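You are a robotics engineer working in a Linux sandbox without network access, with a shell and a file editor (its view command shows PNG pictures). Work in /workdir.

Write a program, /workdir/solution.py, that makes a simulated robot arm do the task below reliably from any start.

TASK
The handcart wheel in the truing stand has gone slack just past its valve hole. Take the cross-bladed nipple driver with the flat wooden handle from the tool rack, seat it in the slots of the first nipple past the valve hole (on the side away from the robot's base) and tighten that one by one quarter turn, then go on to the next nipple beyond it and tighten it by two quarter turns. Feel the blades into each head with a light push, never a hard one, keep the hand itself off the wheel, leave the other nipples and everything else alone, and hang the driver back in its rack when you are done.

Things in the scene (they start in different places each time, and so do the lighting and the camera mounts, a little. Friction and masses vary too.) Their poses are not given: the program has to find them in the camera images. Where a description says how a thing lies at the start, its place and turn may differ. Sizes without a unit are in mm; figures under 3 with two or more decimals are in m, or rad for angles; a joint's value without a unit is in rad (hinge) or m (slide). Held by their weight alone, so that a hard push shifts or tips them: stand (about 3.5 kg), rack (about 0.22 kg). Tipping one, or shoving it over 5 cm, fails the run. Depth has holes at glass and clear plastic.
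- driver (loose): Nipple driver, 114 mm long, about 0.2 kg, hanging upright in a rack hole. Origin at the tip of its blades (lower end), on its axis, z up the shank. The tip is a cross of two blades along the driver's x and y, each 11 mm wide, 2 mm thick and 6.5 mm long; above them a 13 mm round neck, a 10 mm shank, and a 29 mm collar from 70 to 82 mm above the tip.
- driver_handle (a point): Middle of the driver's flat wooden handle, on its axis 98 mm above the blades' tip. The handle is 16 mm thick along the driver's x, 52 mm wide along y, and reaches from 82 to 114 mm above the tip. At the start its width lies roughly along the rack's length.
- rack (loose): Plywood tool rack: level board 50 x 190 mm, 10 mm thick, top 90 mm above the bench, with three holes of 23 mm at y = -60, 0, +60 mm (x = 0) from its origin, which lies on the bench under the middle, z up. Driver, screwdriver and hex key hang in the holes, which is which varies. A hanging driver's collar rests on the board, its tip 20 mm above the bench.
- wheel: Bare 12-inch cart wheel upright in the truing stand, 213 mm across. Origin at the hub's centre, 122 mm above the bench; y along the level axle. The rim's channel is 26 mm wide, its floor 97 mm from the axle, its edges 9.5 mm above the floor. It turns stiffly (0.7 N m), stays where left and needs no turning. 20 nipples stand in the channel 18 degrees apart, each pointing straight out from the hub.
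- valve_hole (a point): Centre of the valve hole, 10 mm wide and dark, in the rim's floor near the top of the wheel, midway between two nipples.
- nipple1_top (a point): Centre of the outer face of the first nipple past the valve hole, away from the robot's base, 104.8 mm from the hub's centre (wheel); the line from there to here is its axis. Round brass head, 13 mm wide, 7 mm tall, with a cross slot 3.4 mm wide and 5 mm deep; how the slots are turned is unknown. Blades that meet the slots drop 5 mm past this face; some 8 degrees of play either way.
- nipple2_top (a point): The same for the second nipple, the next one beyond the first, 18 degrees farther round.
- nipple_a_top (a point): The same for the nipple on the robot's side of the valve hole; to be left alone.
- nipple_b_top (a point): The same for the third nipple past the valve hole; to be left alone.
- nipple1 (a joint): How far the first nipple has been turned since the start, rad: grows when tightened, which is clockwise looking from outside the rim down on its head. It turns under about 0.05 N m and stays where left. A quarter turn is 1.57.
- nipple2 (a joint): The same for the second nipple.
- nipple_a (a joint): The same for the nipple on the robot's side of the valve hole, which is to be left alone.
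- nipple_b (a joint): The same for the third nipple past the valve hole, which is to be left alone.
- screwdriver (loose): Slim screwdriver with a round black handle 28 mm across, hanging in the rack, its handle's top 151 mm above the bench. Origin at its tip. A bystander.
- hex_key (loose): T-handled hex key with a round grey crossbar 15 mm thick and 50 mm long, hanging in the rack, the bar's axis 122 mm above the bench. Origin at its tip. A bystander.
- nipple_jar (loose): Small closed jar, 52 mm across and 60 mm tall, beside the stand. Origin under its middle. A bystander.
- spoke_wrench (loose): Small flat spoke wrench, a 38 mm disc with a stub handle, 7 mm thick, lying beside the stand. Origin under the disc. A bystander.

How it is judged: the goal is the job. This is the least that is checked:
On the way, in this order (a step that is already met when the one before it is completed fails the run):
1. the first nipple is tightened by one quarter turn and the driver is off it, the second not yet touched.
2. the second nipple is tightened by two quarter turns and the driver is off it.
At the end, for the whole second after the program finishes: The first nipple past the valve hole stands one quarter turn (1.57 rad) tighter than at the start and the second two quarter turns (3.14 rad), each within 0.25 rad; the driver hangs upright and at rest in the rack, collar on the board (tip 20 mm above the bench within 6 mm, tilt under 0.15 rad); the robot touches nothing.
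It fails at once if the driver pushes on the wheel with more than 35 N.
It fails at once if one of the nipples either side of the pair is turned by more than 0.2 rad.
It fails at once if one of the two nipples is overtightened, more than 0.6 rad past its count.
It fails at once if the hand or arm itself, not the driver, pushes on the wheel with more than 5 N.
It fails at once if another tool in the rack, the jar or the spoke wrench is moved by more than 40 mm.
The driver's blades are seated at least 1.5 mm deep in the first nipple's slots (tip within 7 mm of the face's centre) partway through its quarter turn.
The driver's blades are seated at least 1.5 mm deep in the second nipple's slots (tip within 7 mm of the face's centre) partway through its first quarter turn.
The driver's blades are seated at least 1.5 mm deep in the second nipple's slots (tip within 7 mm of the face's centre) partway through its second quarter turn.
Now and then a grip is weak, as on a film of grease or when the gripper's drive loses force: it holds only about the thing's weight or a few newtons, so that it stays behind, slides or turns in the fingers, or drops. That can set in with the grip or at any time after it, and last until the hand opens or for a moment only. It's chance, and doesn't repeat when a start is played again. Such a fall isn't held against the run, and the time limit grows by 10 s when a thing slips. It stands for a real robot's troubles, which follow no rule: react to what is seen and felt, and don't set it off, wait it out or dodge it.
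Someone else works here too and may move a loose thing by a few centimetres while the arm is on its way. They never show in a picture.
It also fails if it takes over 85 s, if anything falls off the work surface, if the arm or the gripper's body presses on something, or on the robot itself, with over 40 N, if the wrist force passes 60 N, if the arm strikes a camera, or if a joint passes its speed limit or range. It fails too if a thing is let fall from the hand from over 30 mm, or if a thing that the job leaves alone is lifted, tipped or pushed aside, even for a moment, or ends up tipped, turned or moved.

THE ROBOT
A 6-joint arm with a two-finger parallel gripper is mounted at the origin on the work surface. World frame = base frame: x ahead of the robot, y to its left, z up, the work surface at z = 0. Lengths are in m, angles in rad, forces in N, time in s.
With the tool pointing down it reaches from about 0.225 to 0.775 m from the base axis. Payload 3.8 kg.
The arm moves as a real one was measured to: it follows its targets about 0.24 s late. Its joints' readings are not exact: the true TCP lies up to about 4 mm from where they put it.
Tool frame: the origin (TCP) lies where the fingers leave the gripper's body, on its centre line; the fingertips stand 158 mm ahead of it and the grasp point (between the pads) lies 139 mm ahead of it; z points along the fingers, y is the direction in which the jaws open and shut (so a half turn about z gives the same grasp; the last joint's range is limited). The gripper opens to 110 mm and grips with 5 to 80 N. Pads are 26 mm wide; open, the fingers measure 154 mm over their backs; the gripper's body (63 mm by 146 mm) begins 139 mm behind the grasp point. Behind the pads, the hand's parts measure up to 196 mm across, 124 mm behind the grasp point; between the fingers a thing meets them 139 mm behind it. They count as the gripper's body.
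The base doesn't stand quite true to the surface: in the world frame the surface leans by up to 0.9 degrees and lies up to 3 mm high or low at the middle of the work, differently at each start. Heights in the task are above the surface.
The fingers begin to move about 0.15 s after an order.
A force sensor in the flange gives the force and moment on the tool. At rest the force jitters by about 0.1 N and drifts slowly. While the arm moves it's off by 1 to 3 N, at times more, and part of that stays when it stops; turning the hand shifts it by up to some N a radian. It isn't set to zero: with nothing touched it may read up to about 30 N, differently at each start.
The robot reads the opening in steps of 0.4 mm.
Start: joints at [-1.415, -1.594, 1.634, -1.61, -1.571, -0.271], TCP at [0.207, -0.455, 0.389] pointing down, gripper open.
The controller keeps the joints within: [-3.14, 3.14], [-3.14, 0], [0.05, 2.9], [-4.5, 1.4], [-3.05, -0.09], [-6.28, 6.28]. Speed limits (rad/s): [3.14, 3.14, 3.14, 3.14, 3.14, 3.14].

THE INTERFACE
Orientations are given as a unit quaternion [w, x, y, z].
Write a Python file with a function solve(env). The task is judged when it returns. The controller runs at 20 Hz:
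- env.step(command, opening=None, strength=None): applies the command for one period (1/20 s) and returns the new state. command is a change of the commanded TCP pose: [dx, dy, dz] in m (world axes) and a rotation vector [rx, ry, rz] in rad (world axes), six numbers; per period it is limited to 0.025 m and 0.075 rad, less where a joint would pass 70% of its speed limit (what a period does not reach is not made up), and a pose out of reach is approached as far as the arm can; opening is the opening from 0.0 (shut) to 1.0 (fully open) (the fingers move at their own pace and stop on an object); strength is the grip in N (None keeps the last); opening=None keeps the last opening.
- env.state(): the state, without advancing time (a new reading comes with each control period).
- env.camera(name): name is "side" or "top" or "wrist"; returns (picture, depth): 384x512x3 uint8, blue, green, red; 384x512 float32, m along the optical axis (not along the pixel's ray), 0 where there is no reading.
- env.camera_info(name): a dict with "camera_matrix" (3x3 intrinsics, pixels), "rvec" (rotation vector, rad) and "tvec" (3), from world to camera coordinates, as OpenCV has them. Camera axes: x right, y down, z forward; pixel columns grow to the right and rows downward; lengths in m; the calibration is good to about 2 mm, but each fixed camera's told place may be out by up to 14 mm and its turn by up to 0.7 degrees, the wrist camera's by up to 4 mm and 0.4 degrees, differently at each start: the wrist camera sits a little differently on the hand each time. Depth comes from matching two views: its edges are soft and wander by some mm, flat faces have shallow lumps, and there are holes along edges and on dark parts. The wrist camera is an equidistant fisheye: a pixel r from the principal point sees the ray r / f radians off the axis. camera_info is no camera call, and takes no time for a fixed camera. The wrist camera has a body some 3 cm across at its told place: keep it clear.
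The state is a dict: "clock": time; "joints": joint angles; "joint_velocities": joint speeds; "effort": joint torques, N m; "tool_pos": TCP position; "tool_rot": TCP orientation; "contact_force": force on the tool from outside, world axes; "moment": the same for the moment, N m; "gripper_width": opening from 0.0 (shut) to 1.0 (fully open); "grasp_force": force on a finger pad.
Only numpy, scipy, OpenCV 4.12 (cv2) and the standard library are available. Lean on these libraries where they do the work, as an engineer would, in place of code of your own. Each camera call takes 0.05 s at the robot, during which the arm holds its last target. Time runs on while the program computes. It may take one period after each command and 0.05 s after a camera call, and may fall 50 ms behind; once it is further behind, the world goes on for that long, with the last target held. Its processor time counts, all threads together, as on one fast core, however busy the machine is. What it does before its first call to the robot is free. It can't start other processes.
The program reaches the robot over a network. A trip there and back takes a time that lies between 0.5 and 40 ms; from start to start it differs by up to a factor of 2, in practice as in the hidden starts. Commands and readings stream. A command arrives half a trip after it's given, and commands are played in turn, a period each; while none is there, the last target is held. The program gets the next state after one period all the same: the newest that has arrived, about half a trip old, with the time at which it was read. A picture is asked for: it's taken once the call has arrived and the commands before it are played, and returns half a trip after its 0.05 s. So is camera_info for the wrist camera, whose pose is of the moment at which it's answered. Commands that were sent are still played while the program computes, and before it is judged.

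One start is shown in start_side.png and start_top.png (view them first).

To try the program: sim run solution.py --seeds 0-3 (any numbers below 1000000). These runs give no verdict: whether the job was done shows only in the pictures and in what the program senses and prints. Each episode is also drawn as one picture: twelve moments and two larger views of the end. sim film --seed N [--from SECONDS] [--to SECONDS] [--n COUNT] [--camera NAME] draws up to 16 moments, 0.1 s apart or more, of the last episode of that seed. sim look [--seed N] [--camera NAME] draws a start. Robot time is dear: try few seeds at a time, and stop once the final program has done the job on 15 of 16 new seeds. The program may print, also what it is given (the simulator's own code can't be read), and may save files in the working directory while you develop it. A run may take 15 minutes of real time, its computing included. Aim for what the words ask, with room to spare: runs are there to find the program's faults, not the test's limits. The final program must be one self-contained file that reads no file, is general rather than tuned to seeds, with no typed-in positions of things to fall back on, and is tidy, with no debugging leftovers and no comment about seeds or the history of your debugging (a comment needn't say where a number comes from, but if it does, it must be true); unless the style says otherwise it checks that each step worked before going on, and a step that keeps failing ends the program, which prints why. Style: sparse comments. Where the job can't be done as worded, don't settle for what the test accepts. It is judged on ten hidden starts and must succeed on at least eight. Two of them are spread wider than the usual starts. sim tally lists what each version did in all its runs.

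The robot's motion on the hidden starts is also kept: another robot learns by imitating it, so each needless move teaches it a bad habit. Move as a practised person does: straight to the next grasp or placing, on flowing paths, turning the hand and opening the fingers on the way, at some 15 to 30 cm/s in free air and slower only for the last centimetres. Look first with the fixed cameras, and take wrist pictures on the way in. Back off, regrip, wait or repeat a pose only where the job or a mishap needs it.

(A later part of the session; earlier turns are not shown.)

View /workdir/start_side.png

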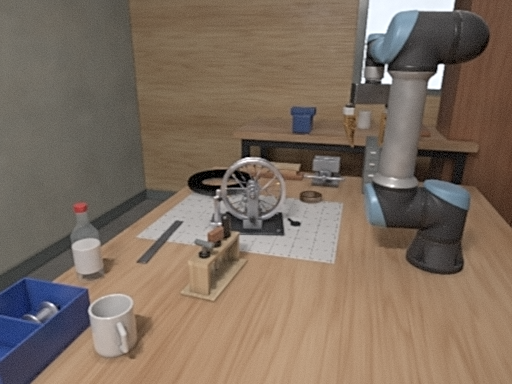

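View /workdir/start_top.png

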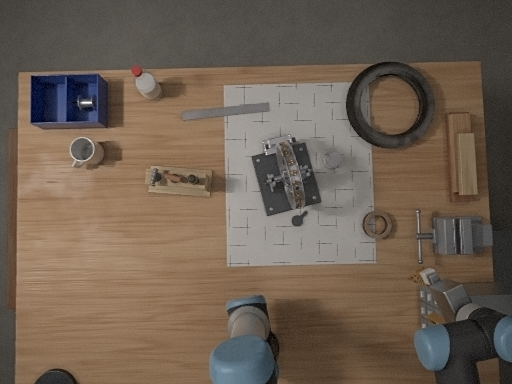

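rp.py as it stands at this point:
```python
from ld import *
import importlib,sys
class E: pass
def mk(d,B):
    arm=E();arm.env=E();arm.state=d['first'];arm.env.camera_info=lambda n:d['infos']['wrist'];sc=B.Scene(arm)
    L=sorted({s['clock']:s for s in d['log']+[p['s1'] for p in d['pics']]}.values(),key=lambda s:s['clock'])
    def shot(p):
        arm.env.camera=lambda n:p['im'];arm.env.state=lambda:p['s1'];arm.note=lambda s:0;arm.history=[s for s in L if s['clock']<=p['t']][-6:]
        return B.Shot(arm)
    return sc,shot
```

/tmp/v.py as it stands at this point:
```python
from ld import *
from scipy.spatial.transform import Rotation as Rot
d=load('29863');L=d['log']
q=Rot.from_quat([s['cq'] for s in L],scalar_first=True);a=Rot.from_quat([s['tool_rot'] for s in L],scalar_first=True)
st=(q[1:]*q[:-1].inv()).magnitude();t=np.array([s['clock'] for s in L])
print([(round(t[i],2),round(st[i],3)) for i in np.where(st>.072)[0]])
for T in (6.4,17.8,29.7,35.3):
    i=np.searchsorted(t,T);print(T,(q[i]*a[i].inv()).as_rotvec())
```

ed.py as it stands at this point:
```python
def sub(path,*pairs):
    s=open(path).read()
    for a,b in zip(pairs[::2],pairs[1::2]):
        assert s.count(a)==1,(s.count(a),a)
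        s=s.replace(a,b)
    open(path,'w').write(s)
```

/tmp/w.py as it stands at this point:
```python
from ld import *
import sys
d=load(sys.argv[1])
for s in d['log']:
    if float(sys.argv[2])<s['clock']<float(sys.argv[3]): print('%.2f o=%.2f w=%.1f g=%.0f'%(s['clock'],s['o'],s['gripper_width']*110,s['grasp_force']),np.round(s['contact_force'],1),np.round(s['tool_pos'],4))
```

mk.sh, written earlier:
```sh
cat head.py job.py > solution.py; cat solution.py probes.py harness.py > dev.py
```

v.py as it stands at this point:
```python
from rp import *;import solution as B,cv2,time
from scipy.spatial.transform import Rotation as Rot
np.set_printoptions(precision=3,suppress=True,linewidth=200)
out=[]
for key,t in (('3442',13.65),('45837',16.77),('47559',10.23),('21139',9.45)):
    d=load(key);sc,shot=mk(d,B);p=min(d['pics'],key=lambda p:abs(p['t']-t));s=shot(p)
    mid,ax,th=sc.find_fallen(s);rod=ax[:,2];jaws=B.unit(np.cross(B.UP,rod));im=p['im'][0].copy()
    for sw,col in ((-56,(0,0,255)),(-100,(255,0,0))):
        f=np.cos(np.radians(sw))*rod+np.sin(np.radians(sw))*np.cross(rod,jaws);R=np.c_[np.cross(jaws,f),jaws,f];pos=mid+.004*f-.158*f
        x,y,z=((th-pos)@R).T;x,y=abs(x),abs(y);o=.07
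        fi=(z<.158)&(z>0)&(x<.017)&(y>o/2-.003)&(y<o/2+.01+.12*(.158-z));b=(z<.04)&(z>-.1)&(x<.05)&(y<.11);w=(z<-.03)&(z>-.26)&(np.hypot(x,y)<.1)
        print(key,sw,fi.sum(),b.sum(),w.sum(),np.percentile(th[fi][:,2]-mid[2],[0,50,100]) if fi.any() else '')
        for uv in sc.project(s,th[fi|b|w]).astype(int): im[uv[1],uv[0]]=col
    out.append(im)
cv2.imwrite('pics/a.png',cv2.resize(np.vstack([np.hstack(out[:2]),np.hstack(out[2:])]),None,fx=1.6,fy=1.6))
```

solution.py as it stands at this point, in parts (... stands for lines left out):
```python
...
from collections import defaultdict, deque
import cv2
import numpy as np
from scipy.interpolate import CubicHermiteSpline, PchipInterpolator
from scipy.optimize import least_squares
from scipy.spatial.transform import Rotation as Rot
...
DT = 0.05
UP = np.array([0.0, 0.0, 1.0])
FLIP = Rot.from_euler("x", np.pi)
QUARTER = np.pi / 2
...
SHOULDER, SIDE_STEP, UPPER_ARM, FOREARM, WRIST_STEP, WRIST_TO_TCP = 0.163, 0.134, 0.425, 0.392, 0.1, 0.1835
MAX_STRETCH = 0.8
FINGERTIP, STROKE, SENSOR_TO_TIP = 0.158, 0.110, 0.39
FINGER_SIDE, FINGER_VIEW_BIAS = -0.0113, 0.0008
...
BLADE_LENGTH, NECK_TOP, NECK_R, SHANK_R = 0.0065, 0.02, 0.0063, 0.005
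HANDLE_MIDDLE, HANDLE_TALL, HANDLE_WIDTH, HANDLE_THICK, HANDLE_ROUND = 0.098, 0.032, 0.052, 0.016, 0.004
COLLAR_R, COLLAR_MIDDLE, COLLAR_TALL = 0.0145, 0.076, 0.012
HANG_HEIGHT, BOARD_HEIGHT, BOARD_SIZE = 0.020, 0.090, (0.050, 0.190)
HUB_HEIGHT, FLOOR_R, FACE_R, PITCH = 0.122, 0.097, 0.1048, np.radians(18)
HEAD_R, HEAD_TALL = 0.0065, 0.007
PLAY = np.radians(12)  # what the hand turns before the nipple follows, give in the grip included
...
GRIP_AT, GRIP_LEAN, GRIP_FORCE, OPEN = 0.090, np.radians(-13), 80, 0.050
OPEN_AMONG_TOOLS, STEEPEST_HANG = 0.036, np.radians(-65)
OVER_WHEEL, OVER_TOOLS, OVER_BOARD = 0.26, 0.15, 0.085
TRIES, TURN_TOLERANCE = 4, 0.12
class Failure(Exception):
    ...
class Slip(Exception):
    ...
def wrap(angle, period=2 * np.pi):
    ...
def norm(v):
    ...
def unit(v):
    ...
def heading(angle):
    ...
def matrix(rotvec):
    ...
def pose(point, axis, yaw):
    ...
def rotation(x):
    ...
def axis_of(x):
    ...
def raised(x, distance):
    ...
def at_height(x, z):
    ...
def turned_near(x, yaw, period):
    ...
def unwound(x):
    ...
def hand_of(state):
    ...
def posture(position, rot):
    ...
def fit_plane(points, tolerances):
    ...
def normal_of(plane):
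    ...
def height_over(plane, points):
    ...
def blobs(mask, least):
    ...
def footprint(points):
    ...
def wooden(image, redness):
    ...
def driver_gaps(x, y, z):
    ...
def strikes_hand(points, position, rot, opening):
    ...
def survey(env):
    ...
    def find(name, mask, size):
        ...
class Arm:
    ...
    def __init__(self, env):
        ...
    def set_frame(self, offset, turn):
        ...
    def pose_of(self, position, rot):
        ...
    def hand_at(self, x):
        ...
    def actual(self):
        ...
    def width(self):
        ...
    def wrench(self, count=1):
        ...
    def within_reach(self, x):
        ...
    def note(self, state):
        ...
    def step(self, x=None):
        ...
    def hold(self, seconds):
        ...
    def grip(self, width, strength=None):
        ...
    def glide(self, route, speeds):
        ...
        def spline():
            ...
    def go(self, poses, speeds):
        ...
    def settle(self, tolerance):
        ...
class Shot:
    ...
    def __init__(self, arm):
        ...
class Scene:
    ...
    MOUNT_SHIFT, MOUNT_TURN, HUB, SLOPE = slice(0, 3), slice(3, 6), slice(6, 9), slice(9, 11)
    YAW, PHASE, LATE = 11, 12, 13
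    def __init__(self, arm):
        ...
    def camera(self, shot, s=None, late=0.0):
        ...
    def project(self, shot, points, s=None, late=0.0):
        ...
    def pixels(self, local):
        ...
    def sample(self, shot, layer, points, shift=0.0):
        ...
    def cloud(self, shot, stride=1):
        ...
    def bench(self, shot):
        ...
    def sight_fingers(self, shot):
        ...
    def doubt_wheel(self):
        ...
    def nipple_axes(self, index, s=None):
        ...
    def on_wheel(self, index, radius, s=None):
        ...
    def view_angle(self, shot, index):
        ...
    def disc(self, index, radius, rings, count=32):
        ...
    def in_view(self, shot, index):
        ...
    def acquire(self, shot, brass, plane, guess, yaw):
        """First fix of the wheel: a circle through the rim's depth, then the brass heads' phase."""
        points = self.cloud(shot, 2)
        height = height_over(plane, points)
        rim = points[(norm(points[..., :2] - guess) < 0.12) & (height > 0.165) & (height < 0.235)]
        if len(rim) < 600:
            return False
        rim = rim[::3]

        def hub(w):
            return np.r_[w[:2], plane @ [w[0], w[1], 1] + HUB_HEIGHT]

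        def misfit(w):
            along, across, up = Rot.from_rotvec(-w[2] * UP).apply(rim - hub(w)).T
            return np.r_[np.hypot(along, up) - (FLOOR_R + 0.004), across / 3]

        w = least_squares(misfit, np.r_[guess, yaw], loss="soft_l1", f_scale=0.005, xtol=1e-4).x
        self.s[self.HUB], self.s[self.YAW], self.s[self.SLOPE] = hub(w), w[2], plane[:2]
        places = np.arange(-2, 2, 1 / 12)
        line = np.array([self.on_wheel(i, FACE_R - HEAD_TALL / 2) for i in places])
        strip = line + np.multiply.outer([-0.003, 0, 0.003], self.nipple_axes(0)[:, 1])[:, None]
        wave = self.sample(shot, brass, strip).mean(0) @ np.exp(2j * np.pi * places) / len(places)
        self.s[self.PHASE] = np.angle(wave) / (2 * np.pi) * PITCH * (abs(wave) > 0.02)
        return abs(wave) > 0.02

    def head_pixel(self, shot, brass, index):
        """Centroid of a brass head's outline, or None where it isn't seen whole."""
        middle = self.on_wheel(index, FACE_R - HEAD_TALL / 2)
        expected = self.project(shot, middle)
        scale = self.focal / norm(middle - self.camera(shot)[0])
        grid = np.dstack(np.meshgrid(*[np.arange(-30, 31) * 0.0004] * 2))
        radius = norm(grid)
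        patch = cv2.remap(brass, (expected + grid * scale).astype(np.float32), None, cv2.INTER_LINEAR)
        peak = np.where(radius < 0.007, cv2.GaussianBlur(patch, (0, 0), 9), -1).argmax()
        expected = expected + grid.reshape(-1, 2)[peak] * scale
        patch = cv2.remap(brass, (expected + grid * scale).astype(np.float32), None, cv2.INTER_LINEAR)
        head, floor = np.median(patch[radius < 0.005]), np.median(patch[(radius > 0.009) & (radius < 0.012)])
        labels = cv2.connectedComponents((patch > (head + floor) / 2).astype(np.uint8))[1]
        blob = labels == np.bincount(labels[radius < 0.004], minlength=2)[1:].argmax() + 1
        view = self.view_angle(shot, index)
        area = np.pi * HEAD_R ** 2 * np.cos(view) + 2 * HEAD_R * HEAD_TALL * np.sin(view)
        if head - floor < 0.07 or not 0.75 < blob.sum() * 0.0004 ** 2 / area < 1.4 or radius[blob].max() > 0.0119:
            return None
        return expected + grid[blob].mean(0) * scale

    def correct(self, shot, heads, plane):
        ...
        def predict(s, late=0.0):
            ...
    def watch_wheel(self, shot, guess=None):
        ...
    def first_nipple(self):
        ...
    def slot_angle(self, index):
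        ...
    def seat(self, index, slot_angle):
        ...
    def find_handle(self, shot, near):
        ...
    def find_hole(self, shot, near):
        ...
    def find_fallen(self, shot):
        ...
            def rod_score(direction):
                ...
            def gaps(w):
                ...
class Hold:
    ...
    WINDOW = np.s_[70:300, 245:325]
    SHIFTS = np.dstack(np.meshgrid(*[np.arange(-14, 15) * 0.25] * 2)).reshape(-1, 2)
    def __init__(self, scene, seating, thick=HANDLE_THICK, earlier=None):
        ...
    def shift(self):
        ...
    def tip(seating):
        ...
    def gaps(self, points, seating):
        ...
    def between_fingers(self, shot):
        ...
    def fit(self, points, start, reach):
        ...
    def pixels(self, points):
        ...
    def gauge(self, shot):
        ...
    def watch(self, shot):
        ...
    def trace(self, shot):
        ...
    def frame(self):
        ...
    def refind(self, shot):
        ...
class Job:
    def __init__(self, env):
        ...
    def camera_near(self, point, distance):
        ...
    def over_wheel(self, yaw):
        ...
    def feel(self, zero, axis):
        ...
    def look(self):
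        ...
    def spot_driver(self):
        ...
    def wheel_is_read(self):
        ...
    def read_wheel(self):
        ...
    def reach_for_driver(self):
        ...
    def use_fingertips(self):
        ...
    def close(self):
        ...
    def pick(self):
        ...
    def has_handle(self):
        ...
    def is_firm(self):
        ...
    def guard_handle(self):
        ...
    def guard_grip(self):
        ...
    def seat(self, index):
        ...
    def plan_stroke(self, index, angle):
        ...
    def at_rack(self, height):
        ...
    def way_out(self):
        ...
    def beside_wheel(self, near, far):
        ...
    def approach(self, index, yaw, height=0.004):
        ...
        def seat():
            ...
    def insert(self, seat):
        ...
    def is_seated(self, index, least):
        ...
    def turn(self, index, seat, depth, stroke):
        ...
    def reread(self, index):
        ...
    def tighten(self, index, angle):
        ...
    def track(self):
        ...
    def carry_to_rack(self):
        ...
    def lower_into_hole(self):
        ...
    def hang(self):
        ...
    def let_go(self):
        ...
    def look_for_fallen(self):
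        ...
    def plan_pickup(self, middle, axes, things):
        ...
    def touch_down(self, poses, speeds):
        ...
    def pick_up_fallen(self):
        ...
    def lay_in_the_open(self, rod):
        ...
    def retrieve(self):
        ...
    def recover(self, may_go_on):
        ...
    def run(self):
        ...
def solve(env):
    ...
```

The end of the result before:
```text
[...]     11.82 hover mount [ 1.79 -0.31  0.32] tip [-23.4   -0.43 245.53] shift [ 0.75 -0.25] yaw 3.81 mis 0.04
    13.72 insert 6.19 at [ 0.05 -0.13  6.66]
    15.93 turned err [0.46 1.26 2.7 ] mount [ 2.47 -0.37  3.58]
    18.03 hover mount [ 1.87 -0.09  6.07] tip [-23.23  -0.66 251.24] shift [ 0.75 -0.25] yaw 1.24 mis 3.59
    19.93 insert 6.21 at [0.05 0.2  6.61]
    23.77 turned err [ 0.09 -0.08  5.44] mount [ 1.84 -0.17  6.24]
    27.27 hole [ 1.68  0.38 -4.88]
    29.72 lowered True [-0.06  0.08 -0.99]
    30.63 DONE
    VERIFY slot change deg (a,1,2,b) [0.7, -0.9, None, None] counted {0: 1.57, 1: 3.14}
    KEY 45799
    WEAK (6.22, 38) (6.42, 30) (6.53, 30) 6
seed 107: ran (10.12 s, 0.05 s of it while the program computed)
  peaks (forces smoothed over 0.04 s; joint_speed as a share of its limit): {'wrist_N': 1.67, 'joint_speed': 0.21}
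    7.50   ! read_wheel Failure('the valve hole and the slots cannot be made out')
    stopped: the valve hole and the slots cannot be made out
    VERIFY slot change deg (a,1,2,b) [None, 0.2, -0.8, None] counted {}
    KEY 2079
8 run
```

```bash
cd /workdir && export PYTHONPATH=$PYTHONPATH:.; cat > /tmp/v.py <<'E'
from rp import *
import solution as B,cv2
np.set_printoptions(precision=2,suppress=True,linewidth=200)
d=load('2079');sc,shot=mk(d,B)
e=E();e.camera=lambda n:d['pics'][0]['im'];e.camera_info=lambda n:d['infos'][n]
g,_=B.survey(e);print(g)
ims=[]
for p in d['pics'][1:]:
    s=shot(p)
    if sc.grip_y is None: sc.sight_fingers(s);continue
    n=sc.watch_wheel(s,g);print('%.2f'%p['t'],n,sc.s[6:13],{k:round(float(v[-1]),2) for k,v in sorted(sc.gap_shade.items())})
    im=cv2.resize(s.image,None,fx=3,fy=3,interpolation=cv2.INTER_CUBIC)
    for i in np.arange(-3.5,4):
        c=sc.project(s,sc.on_wheel(i,B.FLOOR_R))*3+1;cv2.putText(im,str(i),(int(c[0]+30),int(c[1])),0,.5,(0,255,0))
    ims.append(im[100:900,400:1200])
cv2.imwrite('pics/a.png',np.hstack([ims[3],ims[9]]))
print({k:(len(v),np.median(v)) for k,v in sc.gap_shade.items()},{k:len(v) for k,v in sc.slot_votes.items()})
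E
python /tmp/v.py
```

View /workdir/pics/a.png

```text
(array([ 0.62, -0.17]), np.float64(0.06077824627886791))
2.03 0 [ 0.62 -0.15  0.12 -0.   -0.    0.04 -0.13] {}
2.19 0 [ 0.62 -0.15  0.12 -0.   -0.    0.04  0.  ] {}
2.35 0 [ 0.62 -0.15  0.12 -0.   -0.    0.04 -0.13] {}
2.51 0 [ 0.62 -0.15  0.12 -0.   -0.    0.04  0.  ] {}
2.67 0 [ 0.62 -0.15  0.12 -0.01 -0.    0.03 -0.13] {}
2.83 0 [ 0.62 -0.15  0.12 -0.01 -0.    0.05  0.  ] {}
2.99 0 [ 0.62 -0.15  0.12 -0.01 -0.    0.04 -0.13] {}
3.15 0 [ 0.62 -0.15  0.12 -0.01 -0.    0.04  0.01] {}
4.57 0 [ 0.62 -0.15  0.12 -0.   -0.    0.03 -0.14] {}
4.78 0 [ 0.62 -0.15  0.12 -0.   -0.    0.04  0.01] {}
4.98 0 [ 0.62 -0.15  0.12 -0.   -0.    0.04 -0.13] {}
5.69 0 [ 0.62 -0.15  0.12 -0.   -0.    0.05 -0.01] {}
5.90 0 [ 0.62 -0.15  0.12 -0.   -0.    0.04 -0.13] {}
6.12 0 [ 0.62 -0.15  0.12 -0.   -0.    0.04 -0.01] {}
7.08 3 [ 0.62 -0.15  0.12 -0.01 -0.    0.04 -0.11] {np.float64(-0.5): -0.89, np.float64(0.5): 0.02, np.float64(1.5): -0.01}
7.29 3 [ 0.62 -0.15  0.12 -0.   -0.    0.04 -0.11] {np.float64(-0.5): -0.85, np.float64(0.5): 0.02, np.float64(1.5): -0.01}
7.50 2 [ 0.62 -0.15  0.12 -0.   -0.    0.04 -0.11] {np.float64(-0.5): -0.85, np.float64(0.5): 0.01, np.float64(1.5): 0.0}
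8.36 2 [ 0.62 -0.15  0.12 -0.   -0.    0.04 -0.12] {np.float64(-0.5): -0.97, np.float64(0.5): 0.03, np.float64(1.5): -0.0}
8.57 2 [ 0.62 -0.15  0.12 -0.   -0.    0.04 -0.12] {np.float64(-0.5): -1.02, np.float64(0.5): 0.03, np.float64(1.5): -0.03}
8.78 2 [ 0.62 -0.15  0.12 -0.   -0.    0.04 -0.12] {np.float64(-0.5): -1.01, np.float64(0.5): 0.02, np.float64(1.5): -0.03}
{np.float64(-0.5): (6, np.float32(-0.928921)), np.float64(0.5): (6, np.float32(0.0204885)), np.float64(1.5): (6, np.float32(-0.012727261))} {0: 5, 1: 6, 2: 3}
```

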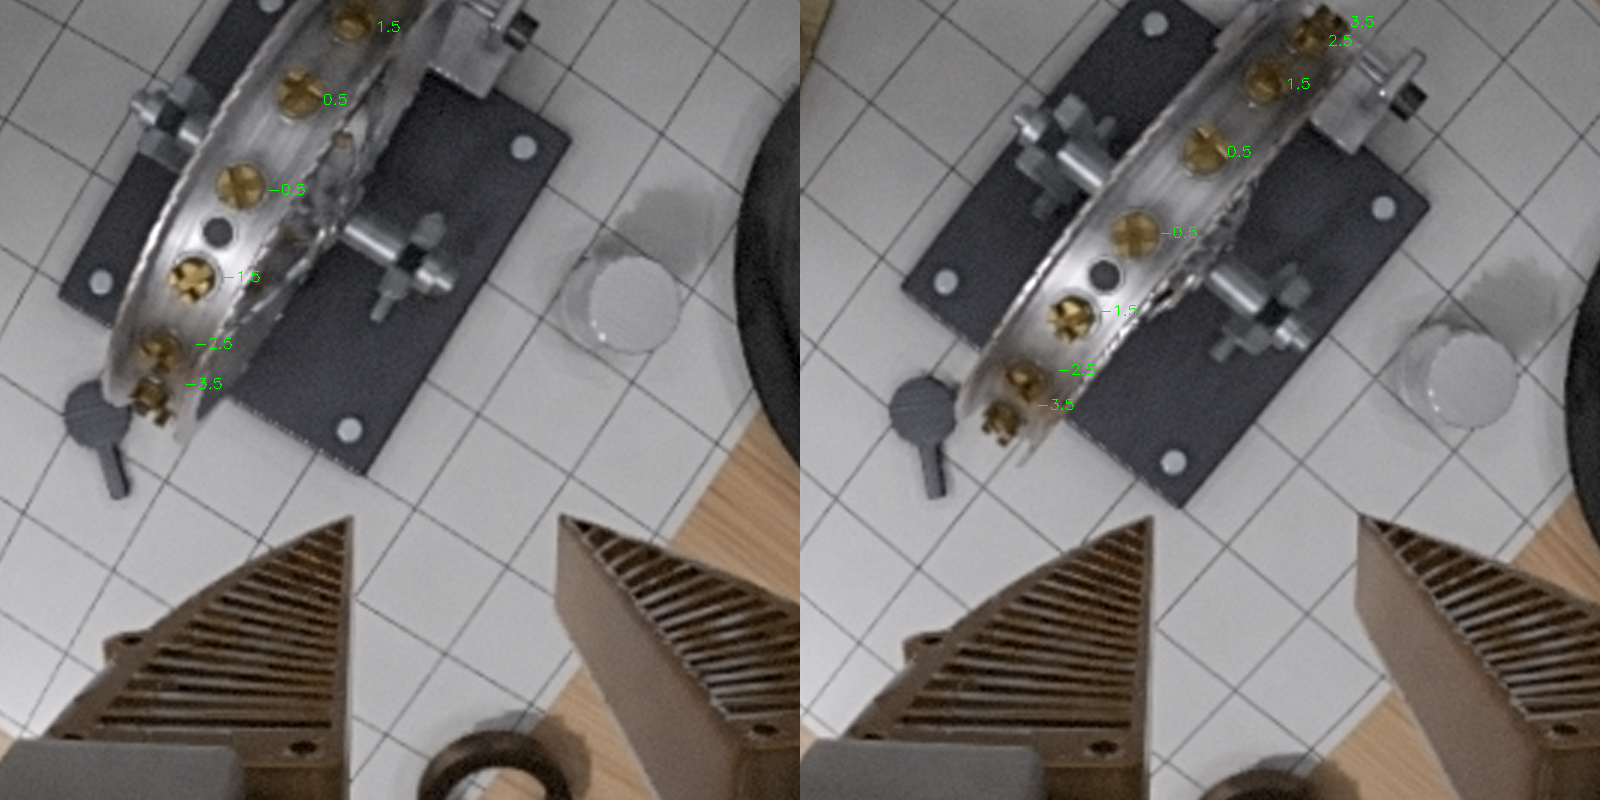

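```bash
cd /workdir && export PYTHONPATH=$PYTHONPATH:.; cat > /tmp/e.py <<'E'
from ed import sub
sub('head.py','''        self.s[self.HUB], self.s[self.YAW], self.s[self.SLOPE] = hub(w), w[2], plane[:2]
''','''        self.s[self.HUB], self.s[self.YAW], self.s[self.SLOPE], self.s[self.PHASE] = hub(w), w[2], plane[:2], 0.0
''')
E
python /tmp/e.py; sh mk.sh; cat > /tmp/v.py <<'E'
from rp import *
import cv2,sys
src=open('solution.py').read().replace("        if head - floor < 0.07 or","        PAT.append((index,patch,blob,head,floor,blob.sum() * 0.0004 ** 2 / area,radius[blob].max() if blob.any() else 0))\n        if head - floor < 0.07 or")
import types;B=types.ModuleType('B');B.PAT=[];exec(src,B.__dict__)
np.set_printoptions(precision=2,suppress=True,linewidth=200)
d=load(sys.argv[1]);sc,shot=mk(d,B)
e=E();e.camera=lambda n:d['pics'][0]['im'];e.camera_info=lambda n:d['infos'][n]
g,_=B.survey(e);print(g)
rows=[]
for p in d['pics'][1:10]:
    s=shot(p)
    if sc.grip_y is None: sc.sight_fingers(s);continue
    B.PAT.clear();n=sc.watch_wheel(s,g);print('%.2f'%p['t'],n,[i for i in range(-4,5) if sc.view_angle(s,i)<.7],[(a[0],*['%.3f'%v for v in a[3:]]) for a in B.PAT])
    r=np.zeros((61,61*8),'u1')
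    for k,a in enumerate(B.PAT): r[:,122*k:122*k+122]=np.hstack([(a[1]*500+40).clip(0,255),a[2]*255])
    rows.append(r)
cv2.imwrite('pics/a.png',cv2.resize(np.vstack(rows),None,fx=2,fy=2))
E
python /tmp/v.py 2079
```

View /workdir/pics/a.png

```text
(array([ 0.62, -0.17]), np.float64(0.06077824627886791))
2.03 0 [-1, 0, 1] [(-1, '0.176', '-0.002', '0.719', '0.007'), (0, '0.194', '0.000', '0.767', '0.007'), (1, '0.198', '0.005', '0.817', '0.007')]
2.19 0 [-1, 0, 1] [(-1, '0.167', '-0.003', '0.741', '0.007'), (0, '0.185', '-0.003', '0.799', '0.007'), (1, '0.201', '0.002', '0.803', '0.007')]
2.35 0 [-1, 0, 1] [(-1, '0.167', '-0.003', '0.718', '0.007'), (0, '0.185', '-0.004', '0.779', '0.007'), (1, '0.196', '0.001', '0.797', '0.007')]
2.51 0 [-1, 0, 1] [(-1, '0.170', '-0.003', '0.726', '0.007'), (0, '0.181', '-0.004', '0.798', '0.007'), (1, '0.194', '-0.001', '0.781', '0.007')]
2.67 0 [-1, 0, 1] [(-1, '0.171', '-0.003', '0.685', '0.007'), (0, '0.182', '-0.004', '0.806', '0.006'), (1, '0.182', '-0.002', '0.808', '0.007')]
2.83 0 [-1, 0, 1] [(-1, '0.179', '-0.002', '0.670', '0.007'), (0, '0.180', '-0.003', '0.847', '0.006'), (1, '0.188', '-0.002', '0.778', '0.007')]
2.99 0 [-1, 0, 1] [(-1, '0.174', '-0.002', '0.677', '0.006'), (0, '0.197', '-0.002', '0.773', '0.006'), (1, '0.190', '-0.002', '0.778', '0.007')]
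3.15 0 [-1, 0, 1] [(-1, '0.177', '-0.001', '0.699', '0.007'), (0, '0.205', '0.001', '0.721', '0.006'), (1, '0.197', '0.003', '0.779', '0.007')]
```

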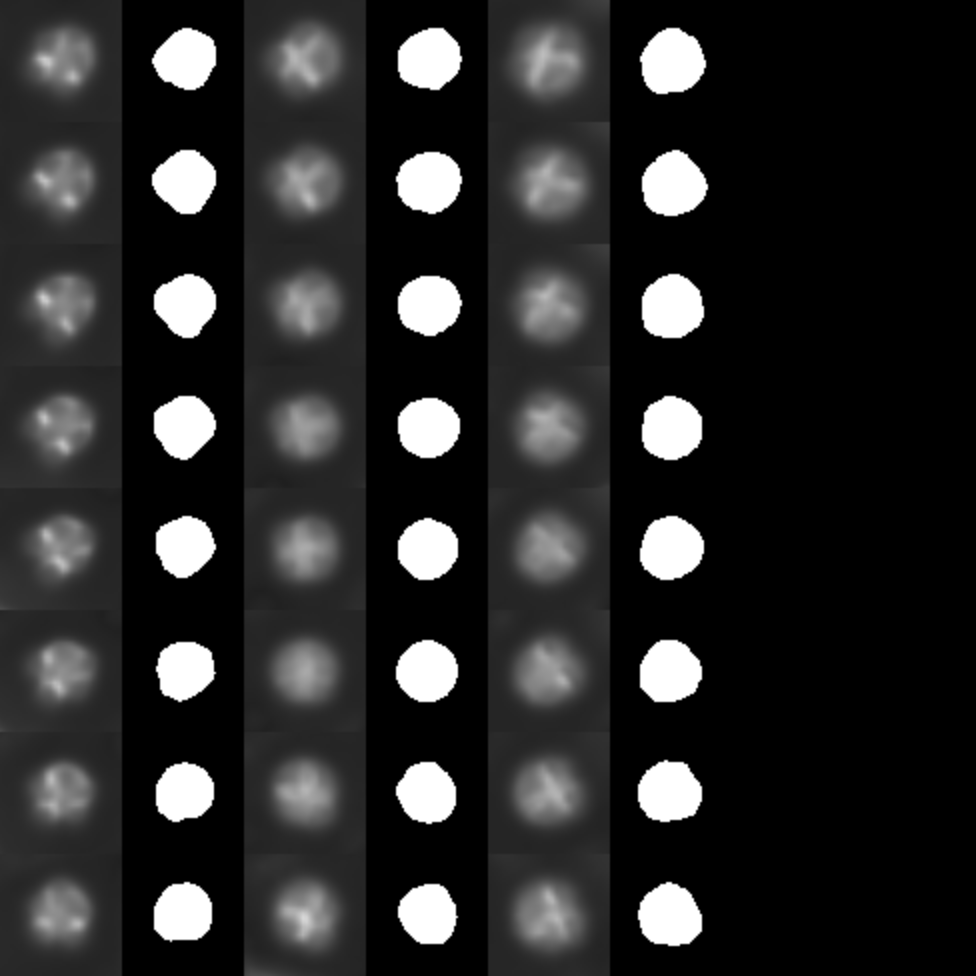

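```bash
cd /workdir && export PYTHONPATH=$PYTHONPATH:.; cat > /tmp/v.py <<'E'
from rp import *
import cv2,sys,glob
src=open('solution.py').read().replace("        if head - floor < 0.07 or","        PAT.append((index,view,head-floor,blob.sum() * 0.0004 ** 2 / area,radius[blob].max() if blob.any() else 0))\n        if head - floor < 0.07 or").replace('0.75 < blob.sum','0.55 < blob.sum')
import types;B=types.ModuleType('B');B.PAT=[];exec(src,B.__dict__)
np.set_printoptions(precision=2,suppress=True,linewidth=200)
for f in sorted(glob.glob('data/run_*.pkl')):
  k=f[9:-4]
  try:
    d=load(k);sc,shot=mk(d,B)
    e=E();e.camera=lambda n:d['pics'][0]['im'];e.camera_info=lambda n:d['infos'][n]
    g,_=B.survey(e);B.PAT.clear();ns=[]
    for p in d['pics'][1:11]:
        s=shot(p)
        if sc.grip_y is None: sc.sight_fingers(s);continue
        if p['t']<3.6: ns.append(sc.watch_wheel(s,g))
    P=np.array(B.PAT);print(k,ns,'contrast',P[:,2].min().round(2),'area',np.percentile(P[:,3],[0,50,100]),'rmax %.1f'%(P[:,4].max()*1e3))
  except Exception as x: print(k,repr(x))
E
python /tmp/v.py; python /tmp/w.py 31779 9.4 18.1 | awk 'NR%3==0'
```

```text
11735 FileNotFoundError(2, 'No such file or directory')
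13597 FileNotFoundError(2, 'No such file or directory')
14754 FileNotFoundError(2, 'No such file or directory')
17494 [0, 3, 3, 3, 3, 3, 3, 2] contrast 0.15 area [0.83 0.88 0.95] rmax 8.0
2079 [3, 3, 3, 3, 3, 3, 3, 3] contrast 0.17 area [0.67 0.78 0.84] rmax 7.2
21139 [0, 3, 3, 3, 3, 3, 1, 0, 0] contrast 0.18 area [0.68 0.81 0.89] rmax 7.4
24157 FileNotFoundError(2, 'No such file or directory')
25991 FileNotFoundError(2, 'No such file or directory')
26109 FileNotFoundError(2, 'No such file or directory')
26836 FileNotFoundError(2, 'No such file or directory')
27767 FileNotFoundError(2, 'No such file or directory')
29863 [3, 4, 4, 4, 4, 4, 2] contrast 0.12 area [0.71 0.83 0.93] rmax 8.2
3106 [3, 3, 3, 3, 3, 3, 3, 0] contrast 0.18 area [0.73 0.81 0.88] rmax 7.4
31100 [3, 3, 4, 3, 3, 3, 1, 0] contrast 0.17 area [0.75 0.86 0.95] rmax 8.2
31653 FileNotFoundError(2, 'No such file or directory')
31779 [3, 4, 3, 3, 3, 2, 1, 1, 0] contrast 0.18 area [0.78 0.85 0.93] rmax 7.9
32959 FileNotFoundError(2, 'No such file or directory')
33546 [3, 3, 4, 3, 3, 3, 2, 0, 0] contrast 0.15 area [0.75 0.78 0.87] rmax 8.2
3442 [3, 3, 3, 3, 3, 3, 3, 1, 0] contrast 0.15 area [0.72 0.82 0.89] rmax 8.1
36519 [3, 3, 3, 4, 4, 3, 2, 1, 0] contrast 0.17 area [0.72 0.79 0.82] rmax 7.4
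37289 FileNotFoundError(2, 'No such file or directory')
39319 FileNotFoundError(2, 'No such file or directory')
39980 FileNotFoundError(2, 'No such file or directory')
44370 FileNotFoundError(2, 'No such file or directory')
45083 FileNotFoundError(2, 'No such file or directory')
45237 FileNotFoundError(2, 'No such file or directory')
45519 [3, 3, 3, 3, 4, 3, 1, 0] contrast 0.17 area [0.73 0.8  0.87] rmax 7.6
45799 [3, 3, 3, 3, 3, 3, 2, 0, 0] contrast 0.11 area [0.77 0.81 0.9 ] rmax 7.8
45837 [3, 3, 3, 3, 3, 3, 3, 0] contrast 0.19 area [0.81 0.86 0.97] rmax 7.9
4637 [0, 0, 3, 3, 3, 3, 2, 0] contrast 0.14 area [0.88 0.94 1.02] rmax 8.6
46394 [3, 4, 4, 3, 3, 3, 2, 0, 1] contrast 0.14 area [0.81 0.87 0.93] rmax 7.9
47559 [3, 3, 3, 3, 3, 3, 3, 0] contrast 0.19 area [0.76 0.78 0.91] rmax 7.8
47573 FileNotFoundError(2, 'No such file or directory')
4918 FileNotFoundError(2, 'No such file or directory')
53781 [3, 3, 3, 3, 3, 2, 0, 0, 0] contrast 0.17 area [0.8  0.88 1.04] rmax 8.8
54053 FileNotFoundError(2, 'No such file or directory')
57190 [3, 3, 3, 3, 3, 3, 2, 0, 0] contrast 0.18 area [0.78 0.83 0.9 ] rmax 7.7
6552 FileNotFoundError(2, 'No such file or directory')
9.55 o=0.00 w=13.7 g=80 [12.9 -9.5 -3.5] [ 0.393  -0.0742  0.4505]
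9.70 o=0.00 w=13.7 g=80 [12.9 -9.4 -3.5] [ 0.3932 -0.0742  0.4496]
9.85 o=0.00 w=13.7 g=80 [12.8 -9.4 -3.1] [ 0.3935 -0.0742  0.4487]
10.00 o=0.00 w=13.7 g=80 [11.3 -9.   0. ] [ 0.3937 -0.0742  0.448 ]
10.15 o=0.00 w=13.7 g=80 [11.2 -8.9  1.1] [ 0.3937 -0.0741  0.4477]
10.30 o=0.00 w=13.7 g=80 [12.  -9.8 -0.2] [ 0.3934 -0.0737  0.4478]
10.45 o=0.00 w=13.7 g=80 [11.1 -9.9  0.2] [ 0.3936 -0.0735  0.4479]
10.60 o=0.00 w=13.7 g=80 [10.9 -9.2  0.2] [ 0.3939 -0.0737  0.4479]
10.75 o=0.00 w=13.7 g=80 [12.1 -8.6 -0.2] [ 0.394  -0.0741  0.448 ]
10.90 o=0.00 w=13.7 g=80 [12.4 -9.   0.3] [ 0.3937 -0.0744  0.4479]
11.05 o=0.00 w=13.7 g=80 [12.8 -9.   0.6] [ 0.3932 -0.0745  0.4477]
11.20 o=0.00 w=13.7 g=80 [12.9 -9.6  0.5] [ 0.3927 -0.0742  0.4477]
11.35 o=0.00 w=13.7 g=80 [ 12.6 -10.1   0.4] [ 0.3924 -0.0738  0.4476]
11.50 o=0.00 w=13.7 g=80 [ 12.2 -10.1   0.1] [ 0.3925 -0.0732  0.4477]
11.65 o=0.00 w=13.7 g=80 [11.6 -9.9 -0.1] [ 0.3928 -0.0727  0.4478]
11.80 o=0.00 w=13.7 g=80 [11.4 -9.9 -0.1] [ 0.3933 -0.0725  0.4479]
11.95 o=0.00 w=13.7 g=80 [11.2 -9.3 -0.3] [ 0.3939 -0.0725  0.4481]
12.10 o=0.00 w=13.7 g=80 [10.9 -9.2  0.1] [ 0.3944 -0.0728  0.4482]
12.25 o=0.00 w=13.7 g=80 [11.6 -9.1 -0.6] [ 0.3948 -0.0733  0.4482]
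12.40 o=0.00 w=13.7 g=80 [11.8 -9.3 -1.1] [ 0.3949 -0.0738  0.4481]
12.55 o=0.00 w=13.7 g=80 [13.4 -9.8 -3.4] [ 0.3949 -0.0745  0.4477]
12.70 o=0.00 w=13.7 g=80 [13.6 -8.9 -3.2] [ 0.395  -0.0748  0.4471]
12.85 o=0.00 w=13.7 g=80 [13.6 -9.1 -3.1] [ 0.3954 -0.0749  0.4463]
13.06 o=0.00 w=13.7 g=80 [13.2 -9.2 -3.7] [ 0.396 -0.075  0.445]
13.21 o=0.00 w=13.7 g=80 [13.4 -9.  -3.4] [ 0.3965 -0.0753  0.4442]
13.36 o=0.00 w=13.7 g=80 [10.4 -8.8  2.4] [ 0.3968 -0.0754  0.4437]
13.51 o=0.00 w=13.7 g=80 [10.2 -8.9  2.6] [ 0.397  -0.0755  0.4437]
13.66 o=0.00 w=13.7 g=80 [11.3 -8.7  1.1] [ 0.397  -0.0756  0.4438]
13.81 o=0.00 w=13.7 g=80 [10.6 -8.3  2. ] [ 0.397  -0.0757  0.4437]
13.96 o=0.00 w=13.7 g=80 [10.4 -8.2  2.3] [ 0.397  -0.0757  0.4437]
14.11 o=0.00 w=13.7 g=80 [11.  -8.1  1.5] [ 0.397  -0.0758  0.4438]
14.26 o=0.00 w=13.7 g=80 [10.6 -8.1  2.1] [ 0.397  -0.0757  0.4438]
14.41 o=0.00 w=13.7 g=80 [10.5 -8.2  1.8] [ 0.397  -0.0757  0.4438]
14.56 o=0.00 w=13.7 g=80 [10.8 -8.1  1.6] [ 0.397  -0.0757  0.4438]
14.71 o=0.00 w=13.7 g=80 [10.5 -8.4  2. ] [ 0.397  -0.0757  0.4437]
14.86 o=0.00 w=13.7 g=80 [10.9 -8.5  1.8] [ 0.397  -0.0757  0.4438]
15.01 o=0.00 w=13.7 g=80 [10.9 -8.6  1.9] [ 0.397  -0.0757  0.4438]
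15.16 o=0.00 w=13.7 g=80 [10.8 -8.4  1.9] [ 0.397  -0.0757  0.4438]
15.31 o=0.00 w=13.7 g=80 [10.8 -8.3  1.7] [ 0.397  -0.0757  0.4438]
15.46 o=0.00 w=13.7 g=80 [10.6 -8.4  2. ] [ 0.397  -0.0757  0.4438]
15.61 o=0.00 w=13.7 g=80 [10.7 -8.4  1.8] [ 0.397  -0.0757  0.4438]
15.76 o=0.00 w=13.7 g=80 [10.7 -8.3  1.8] [ 0.397  -0.0757  0.4438]
15.91 o=0.00 w=13.7 g=80 [11.  -8.3  1.9] [ 0.397  -0.0757  0.4438]
16.06 o=0.00 w=13.7 g=80 [10.7 -8.4  1.8] [ 0.397  -0.0757  0.4438]
16.21 o=0.00 w=13.7 g=80 [10.7 -8.2  1.8] [ 0.397  -0.0757  0.4437]
16.36 o=0.00 w=13.7 g=80 [10.7 -8.2  2. ] [ 0.397  -0.0757  0.4438]
16.51 o=0.00 w=13.7 g=80 [10.7 -8.4  2. ] [ 0.397  -0.0757  0.4438]
16.66 o=0.00 w=13.7 g=80 [10.7 -8.3  1.9] [ 0.397  -0.0757  0.4437]
16.81 o=0.00 w=13.7 g=80 [10.9 -8.5  2. ] [ 0.397  -0.0757  0.4438]
16.96 o=0.00 w=13.7 g=80 [10.7 -8.5  1.9] [ 0.397  -0.0757  0.4438]
17.11 o=0.00 w=13.7 g=80 [10.8 -8.3  1.8] [ 0.397  -0.0756  0.4438]
17.26 o=0.00 w=13.7 g=80 [10.9 -8.7  1.7] [ 0.397  -0.0757  0.4438]
17.41 o=0.00 w=13.7 g=80 [10.6 -8.5  1.9] [ 0.397  -0.0757  0.4438]
17.56 o=0.00 w=13.7 g=80 [10.9 -8.3  2. ] [ 0.397  -0.0757  0.4438]
17.71 o=0.00 w=13.7 g=80 [10.8 -8.6  1.9] [ 0.397  -0.0757  0.4437]
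17.86 o=0.00 w=13.7 g=80 [10.7 -8.5  1.8] [ 0.397  -0.0757  0.4438]
18.07 o=0.00 w=13.7 g=80 [10.8 -8.4  1.9] [ 0.397  -0.0757  0.4438]
```

```bash
cd /workdir && export PYTHONPATH=$PYTHONPATH:.; cat > /tmp/v.py <<'E'
from rp import *
import cv2,sys,glob
import solution as B
np.set_printoptions(precision=2,suppress=True,linewidth=200)
rows=[]
for k,Ts in (('31779',(2.4,9.4,25.1)),('45799',(2.2,11.8,18.0)),('4637',(2.7,9.4,15.0))):
    d=load(k);sc,shot=mk(d,B);r=[]
    for T in Ts:
        p=min(d['pics'][1:],key=lambda p:abs(p['t']-T));s=shot(p)
        pl=sc.bench(s);h=B.height_over(pl,sc.cloud(s));print(k,T,pl*1e3,'height at wheel %.1f'%(pl@[.53,-.12,1]*1e3))
        im=cv2.applyColorMap((np.nan_to_num(h,nan=-1)*20000+128).clip(0,255).astype('u1'),cv2.COLORMAP_JET)
        far=~(B.norm(sc.cloud(s)[...,:2]-s.position[:2])<.35);im[far]//=3
        r.append(im)
    rows.append(np.hstack(r))
cv2.imwrite('pics/a.png',np.vstack(rows))
E
python /tmp/v.py
```

View /workdir/pics/a.png

```text
31779 2.4 [ 2.14  2.54 -7.79] height at wheel -7.0
31779 9.4 [ 3.96  0.43 -9.05] height at wheel -7.0
31779 25.1 [ 0.38  7.46 -6.86] height at wheel -7.6
45799 2.2 [ 9.25 11.51  2.29] height at wheel 5.8
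45799 11.8 [5.8  9.93 4.17] height at wheel 6.0
45799 18.0 [16.5   7.83 -2.69] height at wheel 5.1
4637 2.7 [-6.87 -5.35  6.54] height at wheel 3.5
4637 9.4 [-4.71 -7.73  6.23] height at wheel 4.7
4637 15.0 [-6.91 -3.77  7.58] height at wheel 4.4
```

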